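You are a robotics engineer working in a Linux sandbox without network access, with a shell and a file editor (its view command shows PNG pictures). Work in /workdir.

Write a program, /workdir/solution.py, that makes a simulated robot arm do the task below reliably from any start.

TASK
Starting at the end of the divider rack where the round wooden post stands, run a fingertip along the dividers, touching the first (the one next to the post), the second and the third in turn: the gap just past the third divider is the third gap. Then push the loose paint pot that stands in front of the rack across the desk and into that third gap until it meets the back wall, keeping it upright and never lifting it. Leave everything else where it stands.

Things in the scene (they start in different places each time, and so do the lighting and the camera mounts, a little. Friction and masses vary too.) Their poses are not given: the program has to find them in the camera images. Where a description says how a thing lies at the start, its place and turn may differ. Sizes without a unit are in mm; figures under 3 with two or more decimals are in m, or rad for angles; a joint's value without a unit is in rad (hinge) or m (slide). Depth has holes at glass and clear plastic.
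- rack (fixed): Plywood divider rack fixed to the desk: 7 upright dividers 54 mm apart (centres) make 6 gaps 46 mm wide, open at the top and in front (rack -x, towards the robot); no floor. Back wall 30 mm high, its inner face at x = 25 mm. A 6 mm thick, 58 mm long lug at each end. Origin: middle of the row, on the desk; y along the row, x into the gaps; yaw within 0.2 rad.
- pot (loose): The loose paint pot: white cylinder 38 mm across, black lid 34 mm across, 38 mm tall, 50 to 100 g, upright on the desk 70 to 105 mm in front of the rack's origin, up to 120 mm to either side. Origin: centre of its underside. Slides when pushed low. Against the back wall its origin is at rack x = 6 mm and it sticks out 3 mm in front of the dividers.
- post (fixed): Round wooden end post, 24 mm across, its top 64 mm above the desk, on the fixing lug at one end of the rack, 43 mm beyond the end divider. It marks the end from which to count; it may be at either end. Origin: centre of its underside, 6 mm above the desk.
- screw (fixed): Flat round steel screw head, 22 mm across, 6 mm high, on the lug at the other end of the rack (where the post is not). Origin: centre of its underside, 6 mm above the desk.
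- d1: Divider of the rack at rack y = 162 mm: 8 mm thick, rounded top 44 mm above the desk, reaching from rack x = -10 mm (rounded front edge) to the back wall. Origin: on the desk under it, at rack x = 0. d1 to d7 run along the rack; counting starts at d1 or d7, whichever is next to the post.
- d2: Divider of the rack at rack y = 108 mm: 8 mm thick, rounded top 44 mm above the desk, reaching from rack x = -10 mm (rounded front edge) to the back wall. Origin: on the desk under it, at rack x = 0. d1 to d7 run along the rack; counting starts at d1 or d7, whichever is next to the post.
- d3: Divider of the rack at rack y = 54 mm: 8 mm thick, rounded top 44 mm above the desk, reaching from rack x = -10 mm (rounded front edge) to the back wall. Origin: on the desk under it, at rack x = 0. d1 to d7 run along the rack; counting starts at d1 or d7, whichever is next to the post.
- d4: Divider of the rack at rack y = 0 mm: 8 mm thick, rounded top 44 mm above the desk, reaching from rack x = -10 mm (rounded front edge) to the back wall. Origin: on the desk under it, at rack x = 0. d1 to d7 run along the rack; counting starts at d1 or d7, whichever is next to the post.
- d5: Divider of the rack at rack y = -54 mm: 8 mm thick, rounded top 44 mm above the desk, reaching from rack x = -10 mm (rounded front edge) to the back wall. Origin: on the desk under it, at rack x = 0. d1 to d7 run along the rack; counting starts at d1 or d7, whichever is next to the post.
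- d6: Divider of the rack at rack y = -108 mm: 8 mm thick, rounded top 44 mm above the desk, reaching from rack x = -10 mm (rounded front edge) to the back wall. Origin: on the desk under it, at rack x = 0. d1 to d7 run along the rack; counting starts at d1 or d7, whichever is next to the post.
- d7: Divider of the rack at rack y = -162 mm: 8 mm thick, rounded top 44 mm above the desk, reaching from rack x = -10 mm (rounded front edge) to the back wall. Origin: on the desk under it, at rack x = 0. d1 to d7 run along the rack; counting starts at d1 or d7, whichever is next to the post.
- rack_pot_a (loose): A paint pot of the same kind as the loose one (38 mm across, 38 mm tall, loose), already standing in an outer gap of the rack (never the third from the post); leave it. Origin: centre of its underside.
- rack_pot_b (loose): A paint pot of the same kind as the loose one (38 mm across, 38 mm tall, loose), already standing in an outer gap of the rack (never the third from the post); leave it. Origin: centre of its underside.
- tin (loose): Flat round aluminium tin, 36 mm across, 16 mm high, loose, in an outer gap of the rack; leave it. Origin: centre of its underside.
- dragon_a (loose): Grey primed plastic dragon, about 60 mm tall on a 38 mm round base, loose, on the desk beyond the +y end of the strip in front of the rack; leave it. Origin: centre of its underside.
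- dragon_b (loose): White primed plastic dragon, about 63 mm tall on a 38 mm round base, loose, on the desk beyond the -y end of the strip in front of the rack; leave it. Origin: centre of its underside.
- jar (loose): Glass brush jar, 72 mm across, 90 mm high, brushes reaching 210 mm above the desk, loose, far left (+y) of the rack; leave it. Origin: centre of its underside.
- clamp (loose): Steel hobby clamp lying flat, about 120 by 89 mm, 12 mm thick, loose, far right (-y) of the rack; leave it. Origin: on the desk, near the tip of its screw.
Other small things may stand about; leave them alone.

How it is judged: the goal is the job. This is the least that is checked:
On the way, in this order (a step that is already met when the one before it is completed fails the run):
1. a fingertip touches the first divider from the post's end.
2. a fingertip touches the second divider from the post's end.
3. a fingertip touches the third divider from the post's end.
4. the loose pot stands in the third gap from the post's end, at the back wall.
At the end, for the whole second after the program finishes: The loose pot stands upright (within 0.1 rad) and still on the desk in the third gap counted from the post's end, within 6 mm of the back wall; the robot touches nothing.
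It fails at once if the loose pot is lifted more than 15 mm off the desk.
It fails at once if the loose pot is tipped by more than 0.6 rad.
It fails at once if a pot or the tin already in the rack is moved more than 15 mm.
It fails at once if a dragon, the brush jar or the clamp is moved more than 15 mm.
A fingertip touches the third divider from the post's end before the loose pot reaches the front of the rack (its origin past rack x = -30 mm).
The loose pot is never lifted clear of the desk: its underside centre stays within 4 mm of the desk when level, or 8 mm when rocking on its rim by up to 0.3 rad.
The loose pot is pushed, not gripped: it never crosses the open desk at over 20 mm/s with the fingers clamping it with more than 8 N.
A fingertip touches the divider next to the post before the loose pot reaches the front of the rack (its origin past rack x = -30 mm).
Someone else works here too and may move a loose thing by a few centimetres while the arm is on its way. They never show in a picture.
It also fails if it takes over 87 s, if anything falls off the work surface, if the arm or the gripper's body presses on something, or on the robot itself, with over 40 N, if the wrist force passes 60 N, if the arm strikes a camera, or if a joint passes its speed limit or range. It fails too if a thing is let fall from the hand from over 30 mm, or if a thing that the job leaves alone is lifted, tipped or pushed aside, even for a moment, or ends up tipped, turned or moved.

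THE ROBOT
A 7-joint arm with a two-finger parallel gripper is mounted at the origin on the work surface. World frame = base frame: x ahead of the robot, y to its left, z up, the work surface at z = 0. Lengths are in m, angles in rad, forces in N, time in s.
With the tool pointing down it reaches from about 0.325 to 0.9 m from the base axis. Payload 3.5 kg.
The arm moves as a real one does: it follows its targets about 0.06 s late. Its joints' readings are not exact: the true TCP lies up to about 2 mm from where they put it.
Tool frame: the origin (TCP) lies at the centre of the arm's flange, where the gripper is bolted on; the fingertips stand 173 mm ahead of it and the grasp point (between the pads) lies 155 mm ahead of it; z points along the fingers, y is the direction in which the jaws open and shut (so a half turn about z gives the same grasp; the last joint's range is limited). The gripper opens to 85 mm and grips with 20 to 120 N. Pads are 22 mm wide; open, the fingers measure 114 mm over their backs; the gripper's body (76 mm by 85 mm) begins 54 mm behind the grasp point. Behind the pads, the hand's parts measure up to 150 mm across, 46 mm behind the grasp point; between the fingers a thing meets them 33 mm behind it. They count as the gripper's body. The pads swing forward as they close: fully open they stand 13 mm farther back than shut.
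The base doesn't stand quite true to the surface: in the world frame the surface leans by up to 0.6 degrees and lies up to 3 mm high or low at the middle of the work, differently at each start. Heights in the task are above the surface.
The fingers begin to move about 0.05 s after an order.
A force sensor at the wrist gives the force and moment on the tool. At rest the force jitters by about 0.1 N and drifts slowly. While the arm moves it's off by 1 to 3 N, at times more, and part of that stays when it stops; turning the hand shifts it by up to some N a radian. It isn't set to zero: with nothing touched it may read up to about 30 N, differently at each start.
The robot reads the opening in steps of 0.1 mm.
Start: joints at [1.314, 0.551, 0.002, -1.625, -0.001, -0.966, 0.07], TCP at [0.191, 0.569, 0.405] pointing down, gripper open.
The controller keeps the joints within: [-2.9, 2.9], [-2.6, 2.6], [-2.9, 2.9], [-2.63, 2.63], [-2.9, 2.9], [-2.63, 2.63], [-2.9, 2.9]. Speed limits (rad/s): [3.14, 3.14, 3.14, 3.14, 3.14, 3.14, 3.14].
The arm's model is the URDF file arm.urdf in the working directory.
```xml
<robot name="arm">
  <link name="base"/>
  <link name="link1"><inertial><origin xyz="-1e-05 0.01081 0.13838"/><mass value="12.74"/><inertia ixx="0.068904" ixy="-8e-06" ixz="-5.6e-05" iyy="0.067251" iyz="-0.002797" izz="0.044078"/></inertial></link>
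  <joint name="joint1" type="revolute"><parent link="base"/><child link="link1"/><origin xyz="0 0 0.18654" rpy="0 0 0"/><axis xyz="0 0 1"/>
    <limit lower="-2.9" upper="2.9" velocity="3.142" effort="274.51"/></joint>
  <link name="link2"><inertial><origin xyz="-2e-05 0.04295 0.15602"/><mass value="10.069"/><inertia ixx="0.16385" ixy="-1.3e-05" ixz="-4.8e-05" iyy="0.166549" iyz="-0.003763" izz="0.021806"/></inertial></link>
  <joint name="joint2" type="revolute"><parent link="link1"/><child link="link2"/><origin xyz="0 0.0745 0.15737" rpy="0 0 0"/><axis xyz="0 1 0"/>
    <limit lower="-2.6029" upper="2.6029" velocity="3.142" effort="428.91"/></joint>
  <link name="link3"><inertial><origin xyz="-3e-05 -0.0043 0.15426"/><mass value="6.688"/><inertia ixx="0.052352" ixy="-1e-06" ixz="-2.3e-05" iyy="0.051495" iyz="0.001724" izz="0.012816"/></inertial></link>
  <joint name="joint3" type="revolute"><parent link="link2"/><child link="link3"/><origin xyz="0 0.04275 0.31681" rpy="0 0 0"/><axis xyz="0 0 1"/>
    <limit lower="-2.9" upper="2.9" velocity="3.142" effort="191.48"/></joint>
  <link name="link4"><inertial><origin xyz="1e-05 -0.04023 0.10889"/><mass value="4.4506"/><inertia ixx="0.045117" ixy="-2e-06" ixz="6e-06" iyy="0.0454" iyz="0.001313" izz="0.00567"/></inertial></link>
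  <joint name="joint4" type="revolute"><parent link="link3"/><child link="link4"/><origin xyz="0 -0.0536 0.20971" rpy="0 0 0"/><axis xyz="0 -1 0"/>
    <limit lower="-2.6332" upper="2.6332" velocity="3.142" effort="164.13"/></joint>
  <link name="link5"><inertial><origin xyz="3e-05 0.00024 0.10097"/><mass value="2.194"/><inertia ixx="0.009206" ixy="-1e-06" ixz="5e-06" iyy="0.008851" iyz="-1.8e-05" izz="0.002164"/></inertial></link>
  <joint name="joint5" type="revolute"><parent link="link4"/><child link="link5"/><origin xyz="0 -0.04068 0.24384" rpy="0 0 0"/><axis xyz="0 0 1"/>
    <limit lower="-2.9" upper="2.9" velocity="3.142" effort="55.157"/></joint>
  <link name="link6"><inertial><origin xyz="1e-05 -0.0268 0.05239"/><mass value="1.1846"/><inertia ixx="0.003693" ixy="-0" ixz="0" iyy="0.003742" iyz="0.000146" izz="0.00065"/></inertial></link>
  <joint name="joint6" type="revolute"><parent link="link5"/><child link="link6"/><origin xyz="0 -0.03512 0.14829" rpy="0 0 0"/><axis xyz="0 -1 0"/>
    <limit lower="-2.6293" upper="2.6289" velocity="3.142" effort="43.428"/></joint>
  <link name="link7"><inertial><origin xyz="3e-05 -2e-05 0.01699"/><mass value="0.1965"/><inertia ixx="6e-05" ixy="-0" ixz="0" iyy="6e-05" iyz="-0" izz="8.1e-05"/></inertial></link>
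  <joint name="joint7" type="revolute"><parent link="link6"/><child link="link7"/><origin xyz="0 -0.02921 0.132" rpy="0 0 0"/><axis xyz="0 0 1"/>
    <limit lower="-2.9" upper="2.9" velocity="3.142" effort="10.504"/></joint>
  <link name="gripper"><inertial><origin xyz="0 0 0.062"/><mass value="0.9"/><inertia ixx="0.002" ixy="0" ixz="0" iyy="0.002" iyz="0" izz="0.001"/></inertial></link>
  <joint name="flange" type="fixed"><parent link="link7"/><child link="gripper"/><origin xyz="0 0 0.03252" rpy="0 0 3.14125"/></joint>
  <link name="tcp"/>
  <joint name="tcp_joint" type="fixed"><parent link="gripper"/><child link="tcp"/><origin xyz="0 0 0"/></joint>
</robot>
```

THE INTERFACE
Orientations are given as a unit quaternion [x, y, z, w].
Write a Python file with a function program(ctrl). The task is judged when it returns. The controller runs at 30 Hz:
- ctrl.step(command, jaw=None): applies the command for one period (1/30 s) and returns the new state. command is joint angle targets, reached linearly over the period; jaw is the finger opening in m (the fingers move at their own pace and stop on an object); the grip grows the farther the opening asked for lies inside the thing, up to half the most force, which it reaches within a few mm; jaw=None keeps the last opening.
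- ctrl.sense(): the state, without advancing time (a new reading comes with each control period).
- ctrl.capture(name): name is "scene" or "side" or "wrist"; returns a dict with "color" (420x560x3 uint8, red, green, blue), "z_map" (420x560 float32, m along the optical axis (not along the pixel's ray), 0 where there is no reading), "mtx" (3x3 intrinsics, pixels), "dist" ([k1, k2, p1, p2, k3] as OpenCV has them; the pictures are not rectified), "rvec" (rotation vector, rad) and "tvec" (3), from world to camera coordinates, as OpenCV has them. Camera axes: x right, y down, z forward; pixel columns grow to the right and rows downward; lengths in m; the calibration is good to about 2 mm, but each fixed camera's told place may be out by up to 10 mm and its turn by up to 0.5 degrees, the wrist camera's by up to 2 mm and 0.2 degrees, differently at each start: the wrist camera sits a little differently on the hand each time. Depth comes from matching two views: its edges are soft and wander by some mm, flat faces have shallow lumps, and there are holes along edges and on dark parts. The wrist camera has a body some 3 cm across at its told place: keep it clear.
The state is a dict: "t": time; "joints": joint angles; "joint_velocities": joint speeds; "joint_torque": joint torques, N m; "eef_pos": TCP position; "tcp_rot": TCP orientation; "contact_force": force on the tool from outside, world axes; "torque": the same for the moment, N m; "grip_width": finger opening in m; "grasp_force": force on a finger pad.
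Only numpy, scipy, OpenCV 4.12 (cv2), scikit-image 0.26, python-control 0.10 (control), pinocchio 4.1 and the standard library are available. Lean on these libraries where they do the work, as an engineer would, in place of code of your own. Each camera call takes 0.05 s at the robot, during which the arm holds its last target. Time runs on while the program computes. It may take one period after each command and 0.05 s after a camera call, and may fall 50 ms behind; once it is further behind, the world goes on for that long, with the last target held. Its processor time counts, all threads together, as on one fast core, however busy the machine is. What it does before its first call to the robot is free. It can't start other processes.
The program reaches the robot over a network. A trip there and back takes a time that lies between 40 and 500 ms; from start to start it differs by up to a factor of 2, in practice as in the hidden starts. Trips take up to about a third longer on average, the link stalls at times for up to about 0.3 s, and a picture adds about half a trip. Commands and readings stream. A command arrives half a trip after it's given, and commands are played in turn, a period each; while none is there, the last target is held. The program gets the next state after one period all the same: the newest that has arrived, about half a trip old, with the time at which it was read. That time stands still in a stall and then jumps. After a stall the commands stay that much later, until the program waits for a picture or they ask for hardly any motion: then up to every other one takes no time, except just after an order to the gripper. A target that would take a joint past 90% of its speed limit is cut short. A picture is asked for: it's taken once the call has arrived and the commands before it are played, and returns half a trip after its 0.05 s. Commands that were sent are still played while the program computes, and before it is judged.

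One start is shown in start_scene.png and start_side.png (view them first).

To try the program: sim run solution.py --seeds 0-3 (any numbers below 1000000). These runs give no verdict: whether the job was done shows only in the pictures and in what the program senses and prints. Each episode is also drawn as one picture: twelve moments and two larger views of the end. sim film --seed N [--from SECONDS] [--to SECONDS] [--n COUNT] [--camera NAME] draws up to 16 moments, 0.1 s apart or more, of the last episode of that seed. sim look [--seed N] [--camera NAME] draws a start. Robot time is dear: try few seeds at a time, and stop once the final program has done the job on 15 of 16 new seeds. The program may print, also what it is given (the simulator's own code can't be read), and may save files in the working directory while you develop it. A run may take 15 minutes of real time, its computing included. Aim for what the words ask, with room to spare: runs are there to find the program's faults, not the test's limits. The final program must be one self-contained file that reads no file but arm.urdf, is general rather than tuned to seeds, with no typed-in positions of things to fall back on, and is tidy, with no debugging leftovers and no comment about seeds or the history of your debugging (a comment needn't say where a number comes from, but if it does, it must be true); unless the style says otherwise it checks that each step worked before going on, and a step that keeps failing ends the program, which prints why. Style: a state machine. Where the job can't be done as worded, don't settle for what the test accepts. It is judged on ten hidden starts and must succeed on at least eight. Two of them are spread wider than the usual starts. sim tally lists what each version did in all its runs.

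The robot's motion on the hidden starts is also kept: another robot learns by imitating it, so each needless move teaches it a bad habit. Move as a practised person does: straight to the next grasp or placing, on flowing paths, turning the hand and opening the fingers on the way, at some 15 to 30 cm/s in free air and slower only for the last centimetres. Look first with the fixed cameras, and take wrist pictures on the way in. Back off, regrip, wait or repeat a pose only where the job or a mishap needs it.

View /workdir/start_scene.png

View /workdir/start_side.png

```bash
cd /workdir; ls -la; cat arm.urdf | head -60; sim --help; which python python3; python3 --version; nproc
```

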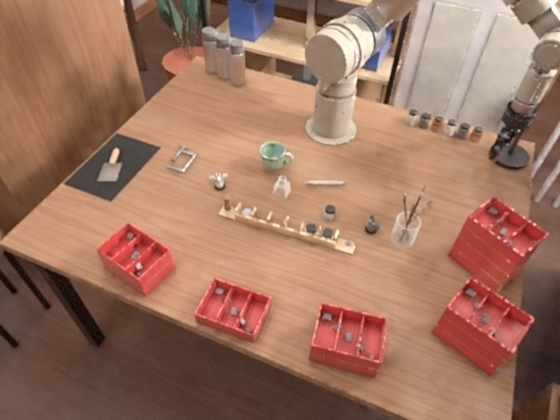

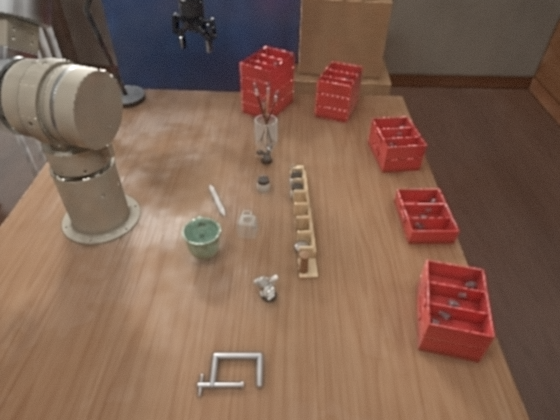

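```text
total 628
drwxr-xr-x  3 agent agent   4096 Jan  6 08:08 .
drwxr-xr-x 23 root  root    4096 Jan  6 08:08 ..
-rw-r--r--  1 agent agent   3485 Jan  1  1970 arm.urdf
drwxr-xr-x  2 agent agent   4096 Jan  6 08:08 pics
-rw-r--r--  1 agent agent 328852 Jan  1  1970 start_scene.png
-rw-r--r--  1 agent agent 292361 Jan  1  1970 start_side.png
<robot name="arm">
  <link name="base"/>
  <link name="link1"><inertial><origin xyz="-1e-05 0.01081 0.13838"/><mass value="12.74"/><inertia ixx="0.068904" ixy="-8e-06" ixz="-5.6e-05" iyy="0.067251" iyz="-0.002797" izz="0.044078"/></inertial></link>
  <joint name="joint1" type="revolute"><parent link="base"/><child link="link1"/><origin xyz="0 0 0.18654" rpy="0 0 0"/><axis xyz="0 0 1"/>
    <limit lower="-2.9" upper="2.9" velocity="3.142" effort="274.51"/></joint>
  <link name="link2"><inertial><origin xyz="-2e-05 0.04295 0.15602"/><mass value="10.069"/><inertia ixx="0.16385" ixy="-1.3e-05" ixz="-4.8e-05" iyy="0.166549" iyz="-0.003763" izz="0.021806"/></inertial></link>
  <joint name="joint2" type="revolute"><parent link="link1"/><child link="link2"/><origin xyz="0 0.0745 0.15737" rpy="0 0 0"/><axis xyz="0 1 0"/>
    <limit lower="-2.6029" upper="2.6029" velocity="3.142" effort="428.91"/></joint>
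  <link name="link3"><inertial><origin xyz="-3e-05 -0.0043 0.15426"/><mass value="6.688"/><inertia ixx="0.052352" ixy="-1e-06" ixz="-2.3e-05" iyy="0.051495" iyz="0.001724" izz="0.012816"/></inertial></link>
  <joint name="joint3" type="revolute"><parent link="link2"/><child link="link3"/><origin xyz="0 0.04275 0.31681" rpy="0 0 0"/><axis xyz="0 0 1"/>
    <limit lower="-2.9" upper="2.9" velocity="3.142" effort="191.48"/></joint>
  <link name="link4"><inertial><origin xyz="1e-05 -0.04023 0.10889"/><mass value="4.4506"/><inertia ixx="0.045117" ixy="-2e-06" ixz="6e-06" iyy="0.0454" iyz="0.001313" izz="0.00567"/></inertial></link>
  <joint name="joint4" type="revolute"><parent link="link3"/><child link="link4"/><origin xyz="0 -0.0536 0.20971" rpy="0 0 0"/><axis xyz="0 -1 0"/>
    <limit lower="-2.6332" upper="2.6332" velocity="3.142" effort="164.13"/></joint>
  <link name="link5"><inertial><origin xyz="3e-05 0.00024 0.10097"/><mass value="2.194"/><inertia ixx="0.009206" ixy="-1e-06" ixz="5e-06" iyy="0.008851" iyz="-1.8e-05" izz="0.002164"/></inertial></link>
  <joint name="joint5" type="revolute"><parent link="link4"/><child link="link5"/><origin xyz="0 -0.04068 0.24384" rpy="0 0 0"/><axis xyz="0 0 1"/>
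    <limit lower="-2.9" upper="2.9" velocity="3.142" effort="55.157"/></joint>
  <link name="link6"><inertial><origin xyz="1e-05 -0.0268 0.05239"/><mass value="1.1846"/><inertia ixx="0.003693" ixy="-0" ixz="0" iyy="0.003742" iyz="0.000146" izz="0.00065"/></inertial></link>
  <joint name="joint6" type="revolute"><parent link="link5"/><child link="link6"/><origin xyz="0 -0.03512 0.14829" rpy="0 0 0"/><axis xyz="0 -1 0"/>
    <limit lower="-2.6293" upper="2.6289" velocity="3.142" effort="43.428"/></joint>
  <link name="link7"><inertial><origin xyz="3e-05 -2e-05 0.01699"/><mass value="0.1965"/><inertia ixx="6e-05" ixy="-0" ixz="0" iyy="6e-05" iyz="-0" izz="8.1e-05"/></inertial></link>
  <joint name="joint7" type="revolute"><parent link="link6"/><child link="link7"/><origin xyz="0 -0.02921 0.132" rpy="0 0 0"/><axis xyz="0 0 1"/>
    <limit lower="-2.9" upper="2.9" velocity="3.142" effort="10.504"/></joint>
  <link name="gripper"><inertial><origin xyz="0 0 0.062"/><mass value="0.9"/><inertia ixx="0.002" ixy="0" ixz="0" iyy="0.002" iyz="0" izz="0.001"/></inertial></link>
  <joint name="flange" type="fixed"><parent link="link7"/><child link="gripper"/><origin xyz="0 0 0.03252" rpy="0 0 3.14125"/></joint>
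  <link name="tcp"/>
  <joint name="tcp_joint" type="fixed"><parent link="gripper"/><child link="tcp"/><origin xyz="0 0 0"/></joint>
</robot>usage: sim [-h] {run,look,film,tally} ...

positional arguments:
  {run,look,film,tally}

options:
  -h, --help            show this help message and exit
/bin/python
/bin/python3
Python 3.13.15
4
```

```bash
cd /workdir; for c in run look film tally; do sim $c --help; done; ls pics; python -c "import cv2,pinocchio,scipy,skimage;print(cv2.__version__,pinocchio.__version__)"; python -c "import matplotlib; print(matplotlib.__version__)"
```

```text
usage: sim run [-h] [--seeds SEEDS] [--film] program

positional arguments:
  program

options:
  -h, --help     show this help message and exit
  --seeds SEEDS
  --film
usage: sim look [-h] [--seed SEED] [--camera CAMERA]

options:
  -h, --help       show this help message and exit
  --seed SEED
  --camera CAMERA
usage: sim film [-h] [--seed SEED] [--from START] [--to STOP] [--n N]
                [--camera CAMERA]

options:
  -h, --help       show this help message and exit
  --seed SEED
  --from START
  --to STOP
  --n N
  --camera CAMERA
usage: sim tally [-h] [program]

positional arguments:
  program

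options:
  -h, --help  show this help message and exit
4.12.0 4.1.0
3.11.2
```

```bash
cd /workdir; for s in 1 2 3; do sim look --seed $s; done; sim look --seed 1 --camera wrist; ls pics
```

```text
picture: /workdir/pics/look_1.png
picture: /workdir/pics/look_2.png
picture: /workdir/pics/look_3.png
picture: /workdir/pics/look_4.png
look_1.png
look_2.png
look_3.png
look_4.png
```

View /workdir/pics/look_1.png

View /workdir/pics/look_2.png

View /workdir/pics/look_4.png

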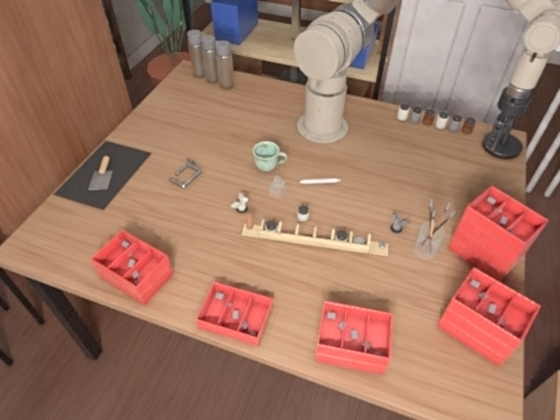

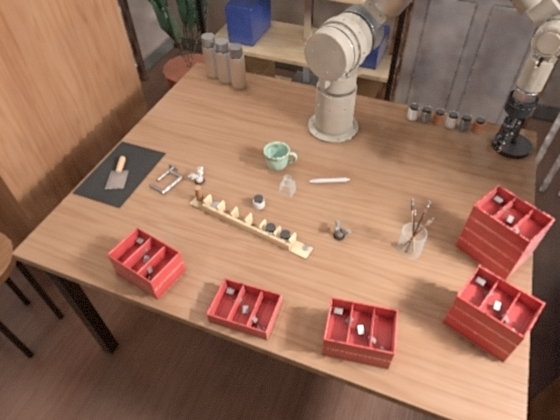

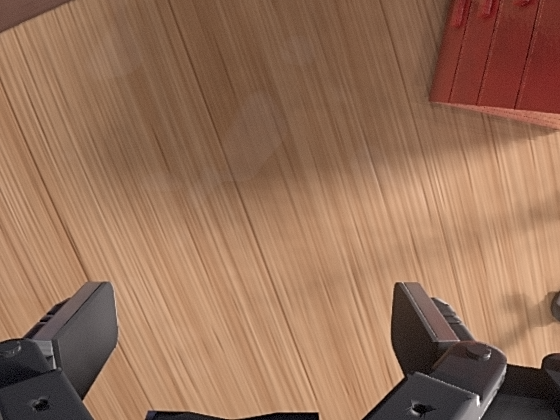

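```bash
cd /workdir; mkdir -p dev data; cat > dev/grab.py <<'E'
import numpy as np, pickle, time, os
def program(ctrl):
    s=ctrl.sense(); print(s)
    out={'state':s}
    for n in ('scene','side','wrist'):
        t=ctrl.sense()['t']; out[n]=ctrl.capture(n); print(n, ctrl.sense()['t']-t, list(out[n].keys()))
    k=len([f for f in os.listdir('data') if f.startswith('grab')])
    pickle.dump(out,open('data/grab_%d_%d.pkl'%(k,time.time_ns()%100000),'wb'))
E
sim run dev/grab.py --seeds 0-5; ls data pics
```

```text
seed 0: ran (2.02 s)
  peaks (forces smoothed over 0.04 s; joint_speed as a share of its limit): {'wrist_N': 0.16, 'joint_speed': 0.0}
  printed:
    {'t': 0.0, 'joints': array([ 1.31382984e+00,  5.51420545e-01,  3.31913536e-03, -1.62999390e+00,
            6.82981250e-05, -9.65493310e-01,  7.03037134e-02]), 'joint_velocities': array([-0.00315485, -0.00050382, -0.00224631, -0.00042671,  0.00023948,
            0.00151782,  0.00015444]), 'joint_torque': array([-2.71013784e-01, -6.99795644e+01, -5.79155642e+00,  1.69849591e+01,
           -1.21018987e+00, -7.70577001e-02,  1.94971294e-02]), 'eef_pos': array([0.1901066 , 0.566983  , 0.40275699]), 'tcp_rot': array([ 0.81193402,  0.58374248, -0.00261664,  0.00100734]), 'contact_force': array([  7.78734395,  15.08799125, -25.28008509]), 'torque': array([ 0.3740941 , -0.47142557, -0.16870994]), 'grasp_force': 0.0, 'grip_width': 0.085422}
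    scene 0.1833 ['color', 'z_map', 'mtx', 'dist', 'rvec', 'tvec']
    side 0.2417 ['color', 'z_map', 'mtx', 'dist', 'rvec', 'tvec']
    wrist 0.2333 ['color', 'z_map', 'mtx', 'dist', 'rvec', 'tvec']
seed 1: ran (2.18 s)
  peaks (forces smoothed over 0.04 s; joint_speed as a share of its limit): {'wrist_N': 0.15, 'joint_speed': 0.0}
  printed:
    {'t': 0.0, 'joints': array([ 1.31396610e+00,  5.51425321e-01,  3.31660130e-03, -1.62456930e+00,
            1.28517196e-04, -9.65549601e-01,  7.02992834e-02]), 'joint_velocities': array([-3.23431739e-03,  1.31933321e-05, -5.20638440e-04,  1.37322657e-03,
           -6.23719958e-04, -4.46935130e-05,  9.17475223e-04]), 'joint_torque': array([-9.09014143e-01, -6.95361100e+01, -5.85829672e+00,  1.90086277e+01,
           -1.24185138e+00, -1.85880853e-02,  1.91519401e-02]), 'eef_pos': array([0.19055221, 0.56903849, 0.40449489]), 'tcp_rot': array([ 8.11907753e-01,  5.83785021e-01, -5.69502472e-04, -7.25061916e-04]), 'contact_force': array([  2.28020259, -14.29775336,  -6.51648959]), 'torque': array([-0.15689117,  0.04030398, -0.16555323]), 'grasp_force': 0.0, 'grip_width': 0.085422}
    scene 0.2083 ['color', 'z_map', 'mtx', 'dist', 'rvec', 'tvec']
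    side 0.2834 ['color', 'z_map', 'mtx', 'dist', 'rvec', 'tvec']
    wrist 0.3166 ['color', 'z_map', 'mtx', 'dist', 'rvec', 'tvec']
seed 2: ran (2.04 s)
  peaks (forces smoothed over 0.04 s; joint_speed as a share of its limit): {'wrist_N': 0.24, 'joint_speed': 0.0}
  printed:
    {'t': 0.0, 'joints': array([ 1.31378290e+00,  5.60298575e-01,  3.23485593e-03, -1.62456697e+00,
            5.32875243e-05, -9.65465272e-01,  7.03012234e-02]), 'joint_velocities': array([-0.00177095, -0.00016744, -0.00114426, -0.00032077, -0.00033249,
            0.0014195 , -0.00018882]), 'joint_torque': array([ 1.11817850e-01, -6.69054337e+01, -5.76545201e+00,  1.88216690e+01,
           -1.20458172e+00, -8.78855843e-02, -3.39110651e-03]), 'eef_pos': array([0.19083644, 0.56949469, 0.39919085]), 'tcp_rot': array([ 0.81196418,  0.58369026, -0.00392295,  0.00211327]), 'contact_force': array([ -0.58116033,  -5.51909792, -21.67178048]), 'torque': array([ 0.18190106,  0.30467091, -0.08424   ]), 'grasp_force': 0.0, 'grip_width': 0.085422}
    scene 0.175 ['color', 'z_map', 'mtx', 'dist', 'rvec', 'tvec']
    side 0.2333 ['color', 'z_map', 'mtx', 'dist', 'rvec', 'tvec']
    wrist 0.26670000000000005 ['color', 'z_map', 'mtx', 'dist', 'rvec', 'tvec']
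seed 3: ran (1.97 s)
  peaks (forces smoothed over 0.04 s; joint_speed as a share of its limit): {'wrist_N': 0.33, 'joint_speed': 0.0}
  printed:
    {'t': 0.0, 'joints': array([ 1.31363478e+00,  5.60239801e-01,  3.14051946e-03, -1.62994754e+00,
           -7.94423468e-06, -9.65454857e-01,  7.03019816e-02]), 'joint_velocities': array([-1.33320115e-03, -1.81481679e-03, -1.83108948e-03,  5.38949145e-04,
           -6.82206107e-04,  9.05068880e-05,  2.51144743e-04]), 'joint_torque': array([ 6.85071077e-01, -6.65956886e+01, -5.52783141e+00,  1.69010702e+01,
           -1.15697395e+00, -8.86632999e-02,  2.35115929e-02]), 'eef_pos': array([0.19043661, 0.56740457, 0.39752597]), 'tcp_rot': array([ 0.8120072 ,  0.58360456, -0.00593398,  0.00384832]), 'contact_force': array([ 7.09544818, -0.07135193,  0.57898466]), 'torque': array([-3.81487005e-05, -9.81509777e-02, -5.64139893e-02]), 'grasp_force': 0.0, 'grip_width': 0.085422}
    scene 0.175 ['color', 'z_map', 'mtx', 'dist', 'rvec', 'tvec']
    side 0.2167 ['color', 'z_map', 'mtx', 'dist', 'rvec', 'tvec']
    wrist 0.21659999999999996 ['color', 'z_map', 'mtx', 'dist', 'rvec', 'tvec']
seed 4: ran (1.94 s)
  peaks (forces smoothed over 0.04 s; joint_speed as a share of its limit): {'wrist_N': 0.15, 'joint_speed': 0.0}
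  printed:
    {'t': 0.0, 'joints': array([ 1.31393069e+00,  5.51425466e-01,  3.29802766e-03, -1.62456581e+00,
            1.17992298e-04, -9.65553495e-01,  7.02970345e-02]), 'joint_velocities': array([-0.00269925, -0.00044795, -0.00249231,  0.00076649, -0.00026388,
           -0.00097763, -0.00061794]), 'joint_torque': array([-4.36823187e-01, -6.95370478e+01, -5.82179620e+00,  1.89957416e+01,
           -1.25545078e+00,  4.30670531e-03, -8.36784720e-03]), 'eef_pos': array([0.19058198, 0.5690278 , 0.40449801]), 'tcp_rot': array([ 8.11920308e-01,  5.83767574e-01, -5.63826040e-04, -7.17825596e-04]), 'contact_force': array([-17.61040916,  -1.43394469,  -5.34927568]), 'torque': array([ 0.02721665,  0.54549673, -0.18388872]), 'grasp_force': 0.0, 'grip_width': 0.085422}
    scene 0.15 ['color', 'z_map', 'mtx', 'dist', 'rvec', 'tvec']
    side 0.225 ['color', 'z_map', 'mtx', 'dist', 'rvec', 'tvec']
    wrist 0.2167 ['color', 'z_map', 'mtx', 'dist', 'rvec', 'tvec']
seed 5: ran (2.13 s)
  peaks (forces smoothed over 0.04 s; joint_speed as a share of its limit): {'wrist_N': 0.24, 'joint_speed': 0.0}
  printed:
    {'t': 0.0, 'joints': array([ 1.31380948e+00,  5.60305343e-01,  3.25248920e-03, -1.62457020e+00,
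            6.51125718e-05, -9.65465488e-01,  7.02966955e-02]), 'joint_velocities': array([-0.00277444, -0.00133596, -0.00153241,  0.00049413, -0.00021079,
           -0.00055322, -0.00092319]), 'joint_torque': array([-6.38324374e-04, -6.69973511e+01, -5.80539654e+00,  1.87758637e+01,
           -1.22602884e+00, -9.70508429e-02,  2.80333982e-02]), 'eef_pos': array([0.19081185, 0.56950326, 0.39918367]), 'tcp_rot': array([ 0.81195268,  0.5837062 , -0.00393292,  0.00210926]), 'contact_force': array([  3.50284132, -17.76476552,  -3.45539829]), 'torque': array([-1.04729725, -0.34723762,  0.74358091]), 'grasp_force': 0.0, 'grip_width': 0.085422}
    scene 0.1167 ['color', 'z_map', 'mtx', 'dist', 'rvec', 'tvec']
    side 0.4083 ['color', 'z_map', 'mtx', 'dist', 'rvec', 'tvec']
    wrist 0.24170000000000003 ['color', 'z_map', 'mtx', 'dist', 'rvec', 'tvec']
6 run
data:
grab_0_97247.pkl
grab_1_50384.pkl
grab_2_67409.pkl
grab_3_38191.pkl
grab_4_88355.pkl
grab_5_4891.pkl

pics:
look_1.png
look_2.png
look_3.png
look_4.png
```

```bash
cd /workdir; cat > dev/view.py <<'E'
import numpy as np, pickle, glob, cv2
import matplotlib; matplotlib.use('Agg'); import matplotlib.pyplot as plt
from scipy.spatial.transform import Rotation as R
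np.set_printoptions(precision=4,suppress=True)
def cloud(c):
    h,w=c['z_map'].shape
    uv=np.stack(np.meshgrid(np.arange(w),np.arange(h)),-1).reshape(-1,1,2).astype(np.float64)
    n=cv2.undistortPoints(uv,np.array(c['mtx']),np.array(c['dist'])).reshape(-1,2)
    z=c['z_map'].reshape(-1)
    P=np.c_[n*z[:,None],z]
    Rm=cv2.Rodrigues(np.array(c['rvec'],float))[0]
    W=(P-np.array(c['tvec']).ravel())@Rm
    return W[z>0],c['color'].reshape(-1,3)[z>0]
if __name__=='__main__':
  fs=sorted(glob.glob('data/grab*'))
  d=pickle.load(open(fs[0],'rb'))
  for n in('scene','side','wrist'):
    c=d[n];Rm=cv2.Rodrigues(np.array(c['rvec'],float))[0]
    print(n,c['mtx'],c['dist'],-Rm.T@c['tvec'],Rm,sep='\n')
  for f in fs:
    d=pickle.load(open(f,'rb'));c=d['wrist'];s=d['state'];Rm=cv2.Rodrigues(np.array(c['rvec'],float))[0]
    Rt=R.from_quat(s['tcp_rot']).as_matrix()
    print(Rt.T@(-Rm.T@c['tvec']-s['eef_pos']),(Rt.T@Rm.T).ravel())
  print(Rt)
  fig,ax=plt.subplots(2,4,figsize=(20,14))
  for i,f in enumerate(fs[:2]):
    d=pickle.load(open(f,'rb'))
    for j,n in enumerate(('scene','side')):
        W,C=cloud(d[n]); m=(W[:,0]>.25)&(W[:,0]<.8)&(abs(W[:,1])<.45)&(W[:,2]<.25)
        W=W[m];C=C[m];o=np.argsort(W[:,2]);W=W[o];C=C[o]
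        ax[i,2*j].scatter(W[:,0],W[:,1],c=C/255,s=6);ax[i,2*j+1].scatter(W[:,0],W[:,1],c=W[:,2],s=6,vmin=-.01,vmax=.07,cmap='turbo')
  for a in ax.ravel():a.set_aspect('equal')
  plt.tight_layout();plt.savefig('pics/v.png',dpi=90)
E
python dev/view.py
```

View /workdir/pics/v.png

```text
scene
[[447.1848   0.     279.4775]
 [  0.     447.1848 212.2849]
 [  0.       0.       1.    ]]
[-0.0053  0.      0.      0.      0.    ]
[1.38   0.3379 1.1166]
[[-0.3696  0.9292 -0.0082]
 [ 0.71    0.2767 -0.6476]
 [-0.5995 -0.2452 -0.7619]]
side
[[436.5291   0.     283.3407]
 [  0.     436.5291 210.7335]
 [  0.       0.       1.    ]]
[0.033 0.    0.    0.    0.   ]
[ 0.4606 -0.8335  0.794 ]
[[ 0.9991 -0.0382  0.0188]
 [-0.0121 -0.6769 -0.7359]
 [ 0.0408  0.7351 -0.6768]]
wrist
[[466.0728   0.     281.8667]
 [  0.     466.0728 210.4105]
 [  0.       0.       1.    ]]
[-0.1208  0.      0.      0.      0.    ]
[0.219  0.6272 0.366 ]
[[ 0.9479 -0.3186 -0.0005]
 [-0.3065 -0.9123  0.2717]
 [-0.0871 -0.2574 -0.9624]]
[0.0662 0.008  0.0306] [ 0.0002 -0.9661 -0.2581  1.      0.0001  0.0002 -0.0001 -0.2581  0.9661]
[0.0662 0.0081 0.0305] [ 0.     -0.9662 -0.2579  1.     -0.      0.0002 -0.0002 -0.2579  0.9662]
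[0.0662 0.0081 0.0305] [ 0.0001 -0.9662 -0.2579  1.      0.      0.0002 -0.0002 -0.2579  0.9662]
[0.0662 0.0081 0.0305] [ 0.     -0.9662 -0.258   1.     -0.      0.0002 -0.0002 -0.258   0.9662]
[0.0662 0.0081 0.0305] [ 0.0001 -0.9662 -0.2579  1.      0.      0.0002 -0.0002 -0.2579  0.9662]
[0.0662 0.008  0.0305] [ 0.0001 -0.9662 -0.2579  1.      0.0001  0.0002 -0.0001 -0.2579  0.9662]
[[ 0.3185  0.9479 -0.0039]
 [ 0.9479 -0.3186 -0.008 ]
 [-0.0088 -0.0012 -1.    ]]
```

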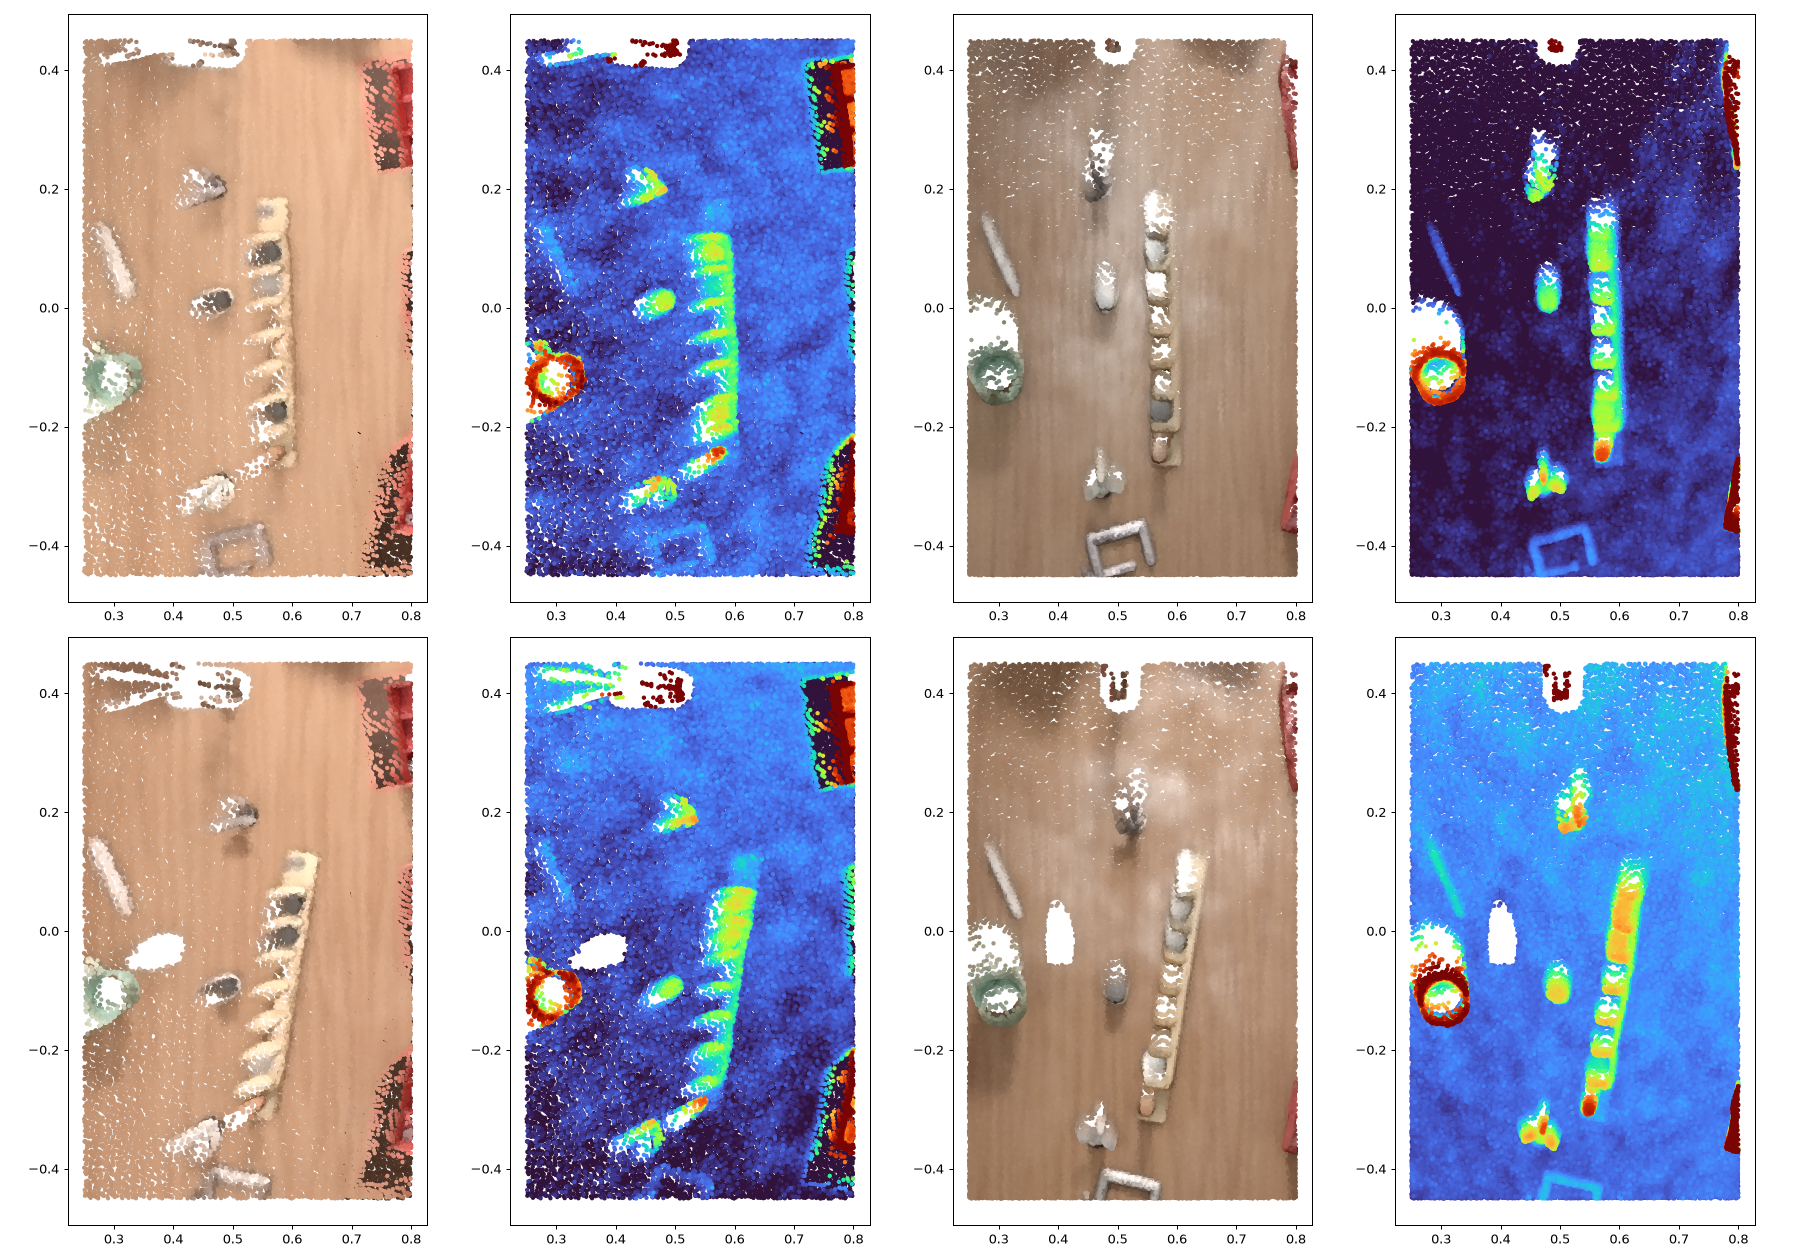

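```bash
cd /workdir; cat > dev/view2.py <<'E'
from view import *
fs=sorted(glob.glob('data/grab*'))
fig,ax=plt.subplots(2,6,figsize=(24,14))
for i,f in enumerate(fs):
    d=pickle.load(open(f,'rb'))
    for j,n in enumerate(('scene','side')):
        W,C=cloud(d[n]); m=(W[:,0]>.22)&(W[:,0]<.75)&(abs(W[:,1])<.55)&(W[:,2]<.3)
        W=W[m];C=C[m]
        A=np.c_[W[:,:2]-[.55,0],np.ones(len(W))];k=abs(W[:,2]-np.median(W[:,2]))<.02
        for t in(.008,.005,.004):
            p=np.linalg.lstsq(A[k],W[k,2],rcond=None)[0];k=abs(W[:,2]-A@p)<t
        W[:,2]-=A@p;print(i,n,p,W[k,2].std())
        o=np.argsort(W[:,2]);W=W[o];C=C[o]
        ax[j,i].scatter(W[:,0],W[:,1],c=W[:,2],s=4,vmin=-.005,vmax=.07,cmap='turbo')
for a in ax.ravel():a.set_aspect('equal')
plt.tight_layout();plt.savefig('pics/v.png',dpi=80)
E
python dev/view2.py
```

View /workdir/pics/v.png

```text
0 scene [ 0.0112 -0.0005 -0.0031] 0.0020544383945718353
0 side [ 0.0114 -0.0045 -0.01  ] 0.0017348415924329857
1 scene [ 0.0026  0.0146 -0.004 ] 0.002036452677957261
1 side [0.0086 0.0111 0.0023] 0.0017729528266014233
2 scene [-0.0075  0.0042 -0.0104] 0.0020308057712995673
2 side [-0.0132 -0.0016 -0.0081] 0.0017512598507499145
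3 scene [-0.0068  0.012   0.0076] 0.0020533969941008774
3 side [-0.0085  0.0101  0.0009] 0.0017396119558443096
4 scene [-0.0113 -0.0011  0.0075] 0.0020734841800174697
4 side [-0.0104  0.0034  0.0015] 0.0017713104082464728
5 scene [-0.0035  0.0053  0.004 ] 0.002050331219300199
5 side [0.0016 0.0144 0.0049] 0.001745200911391499
```

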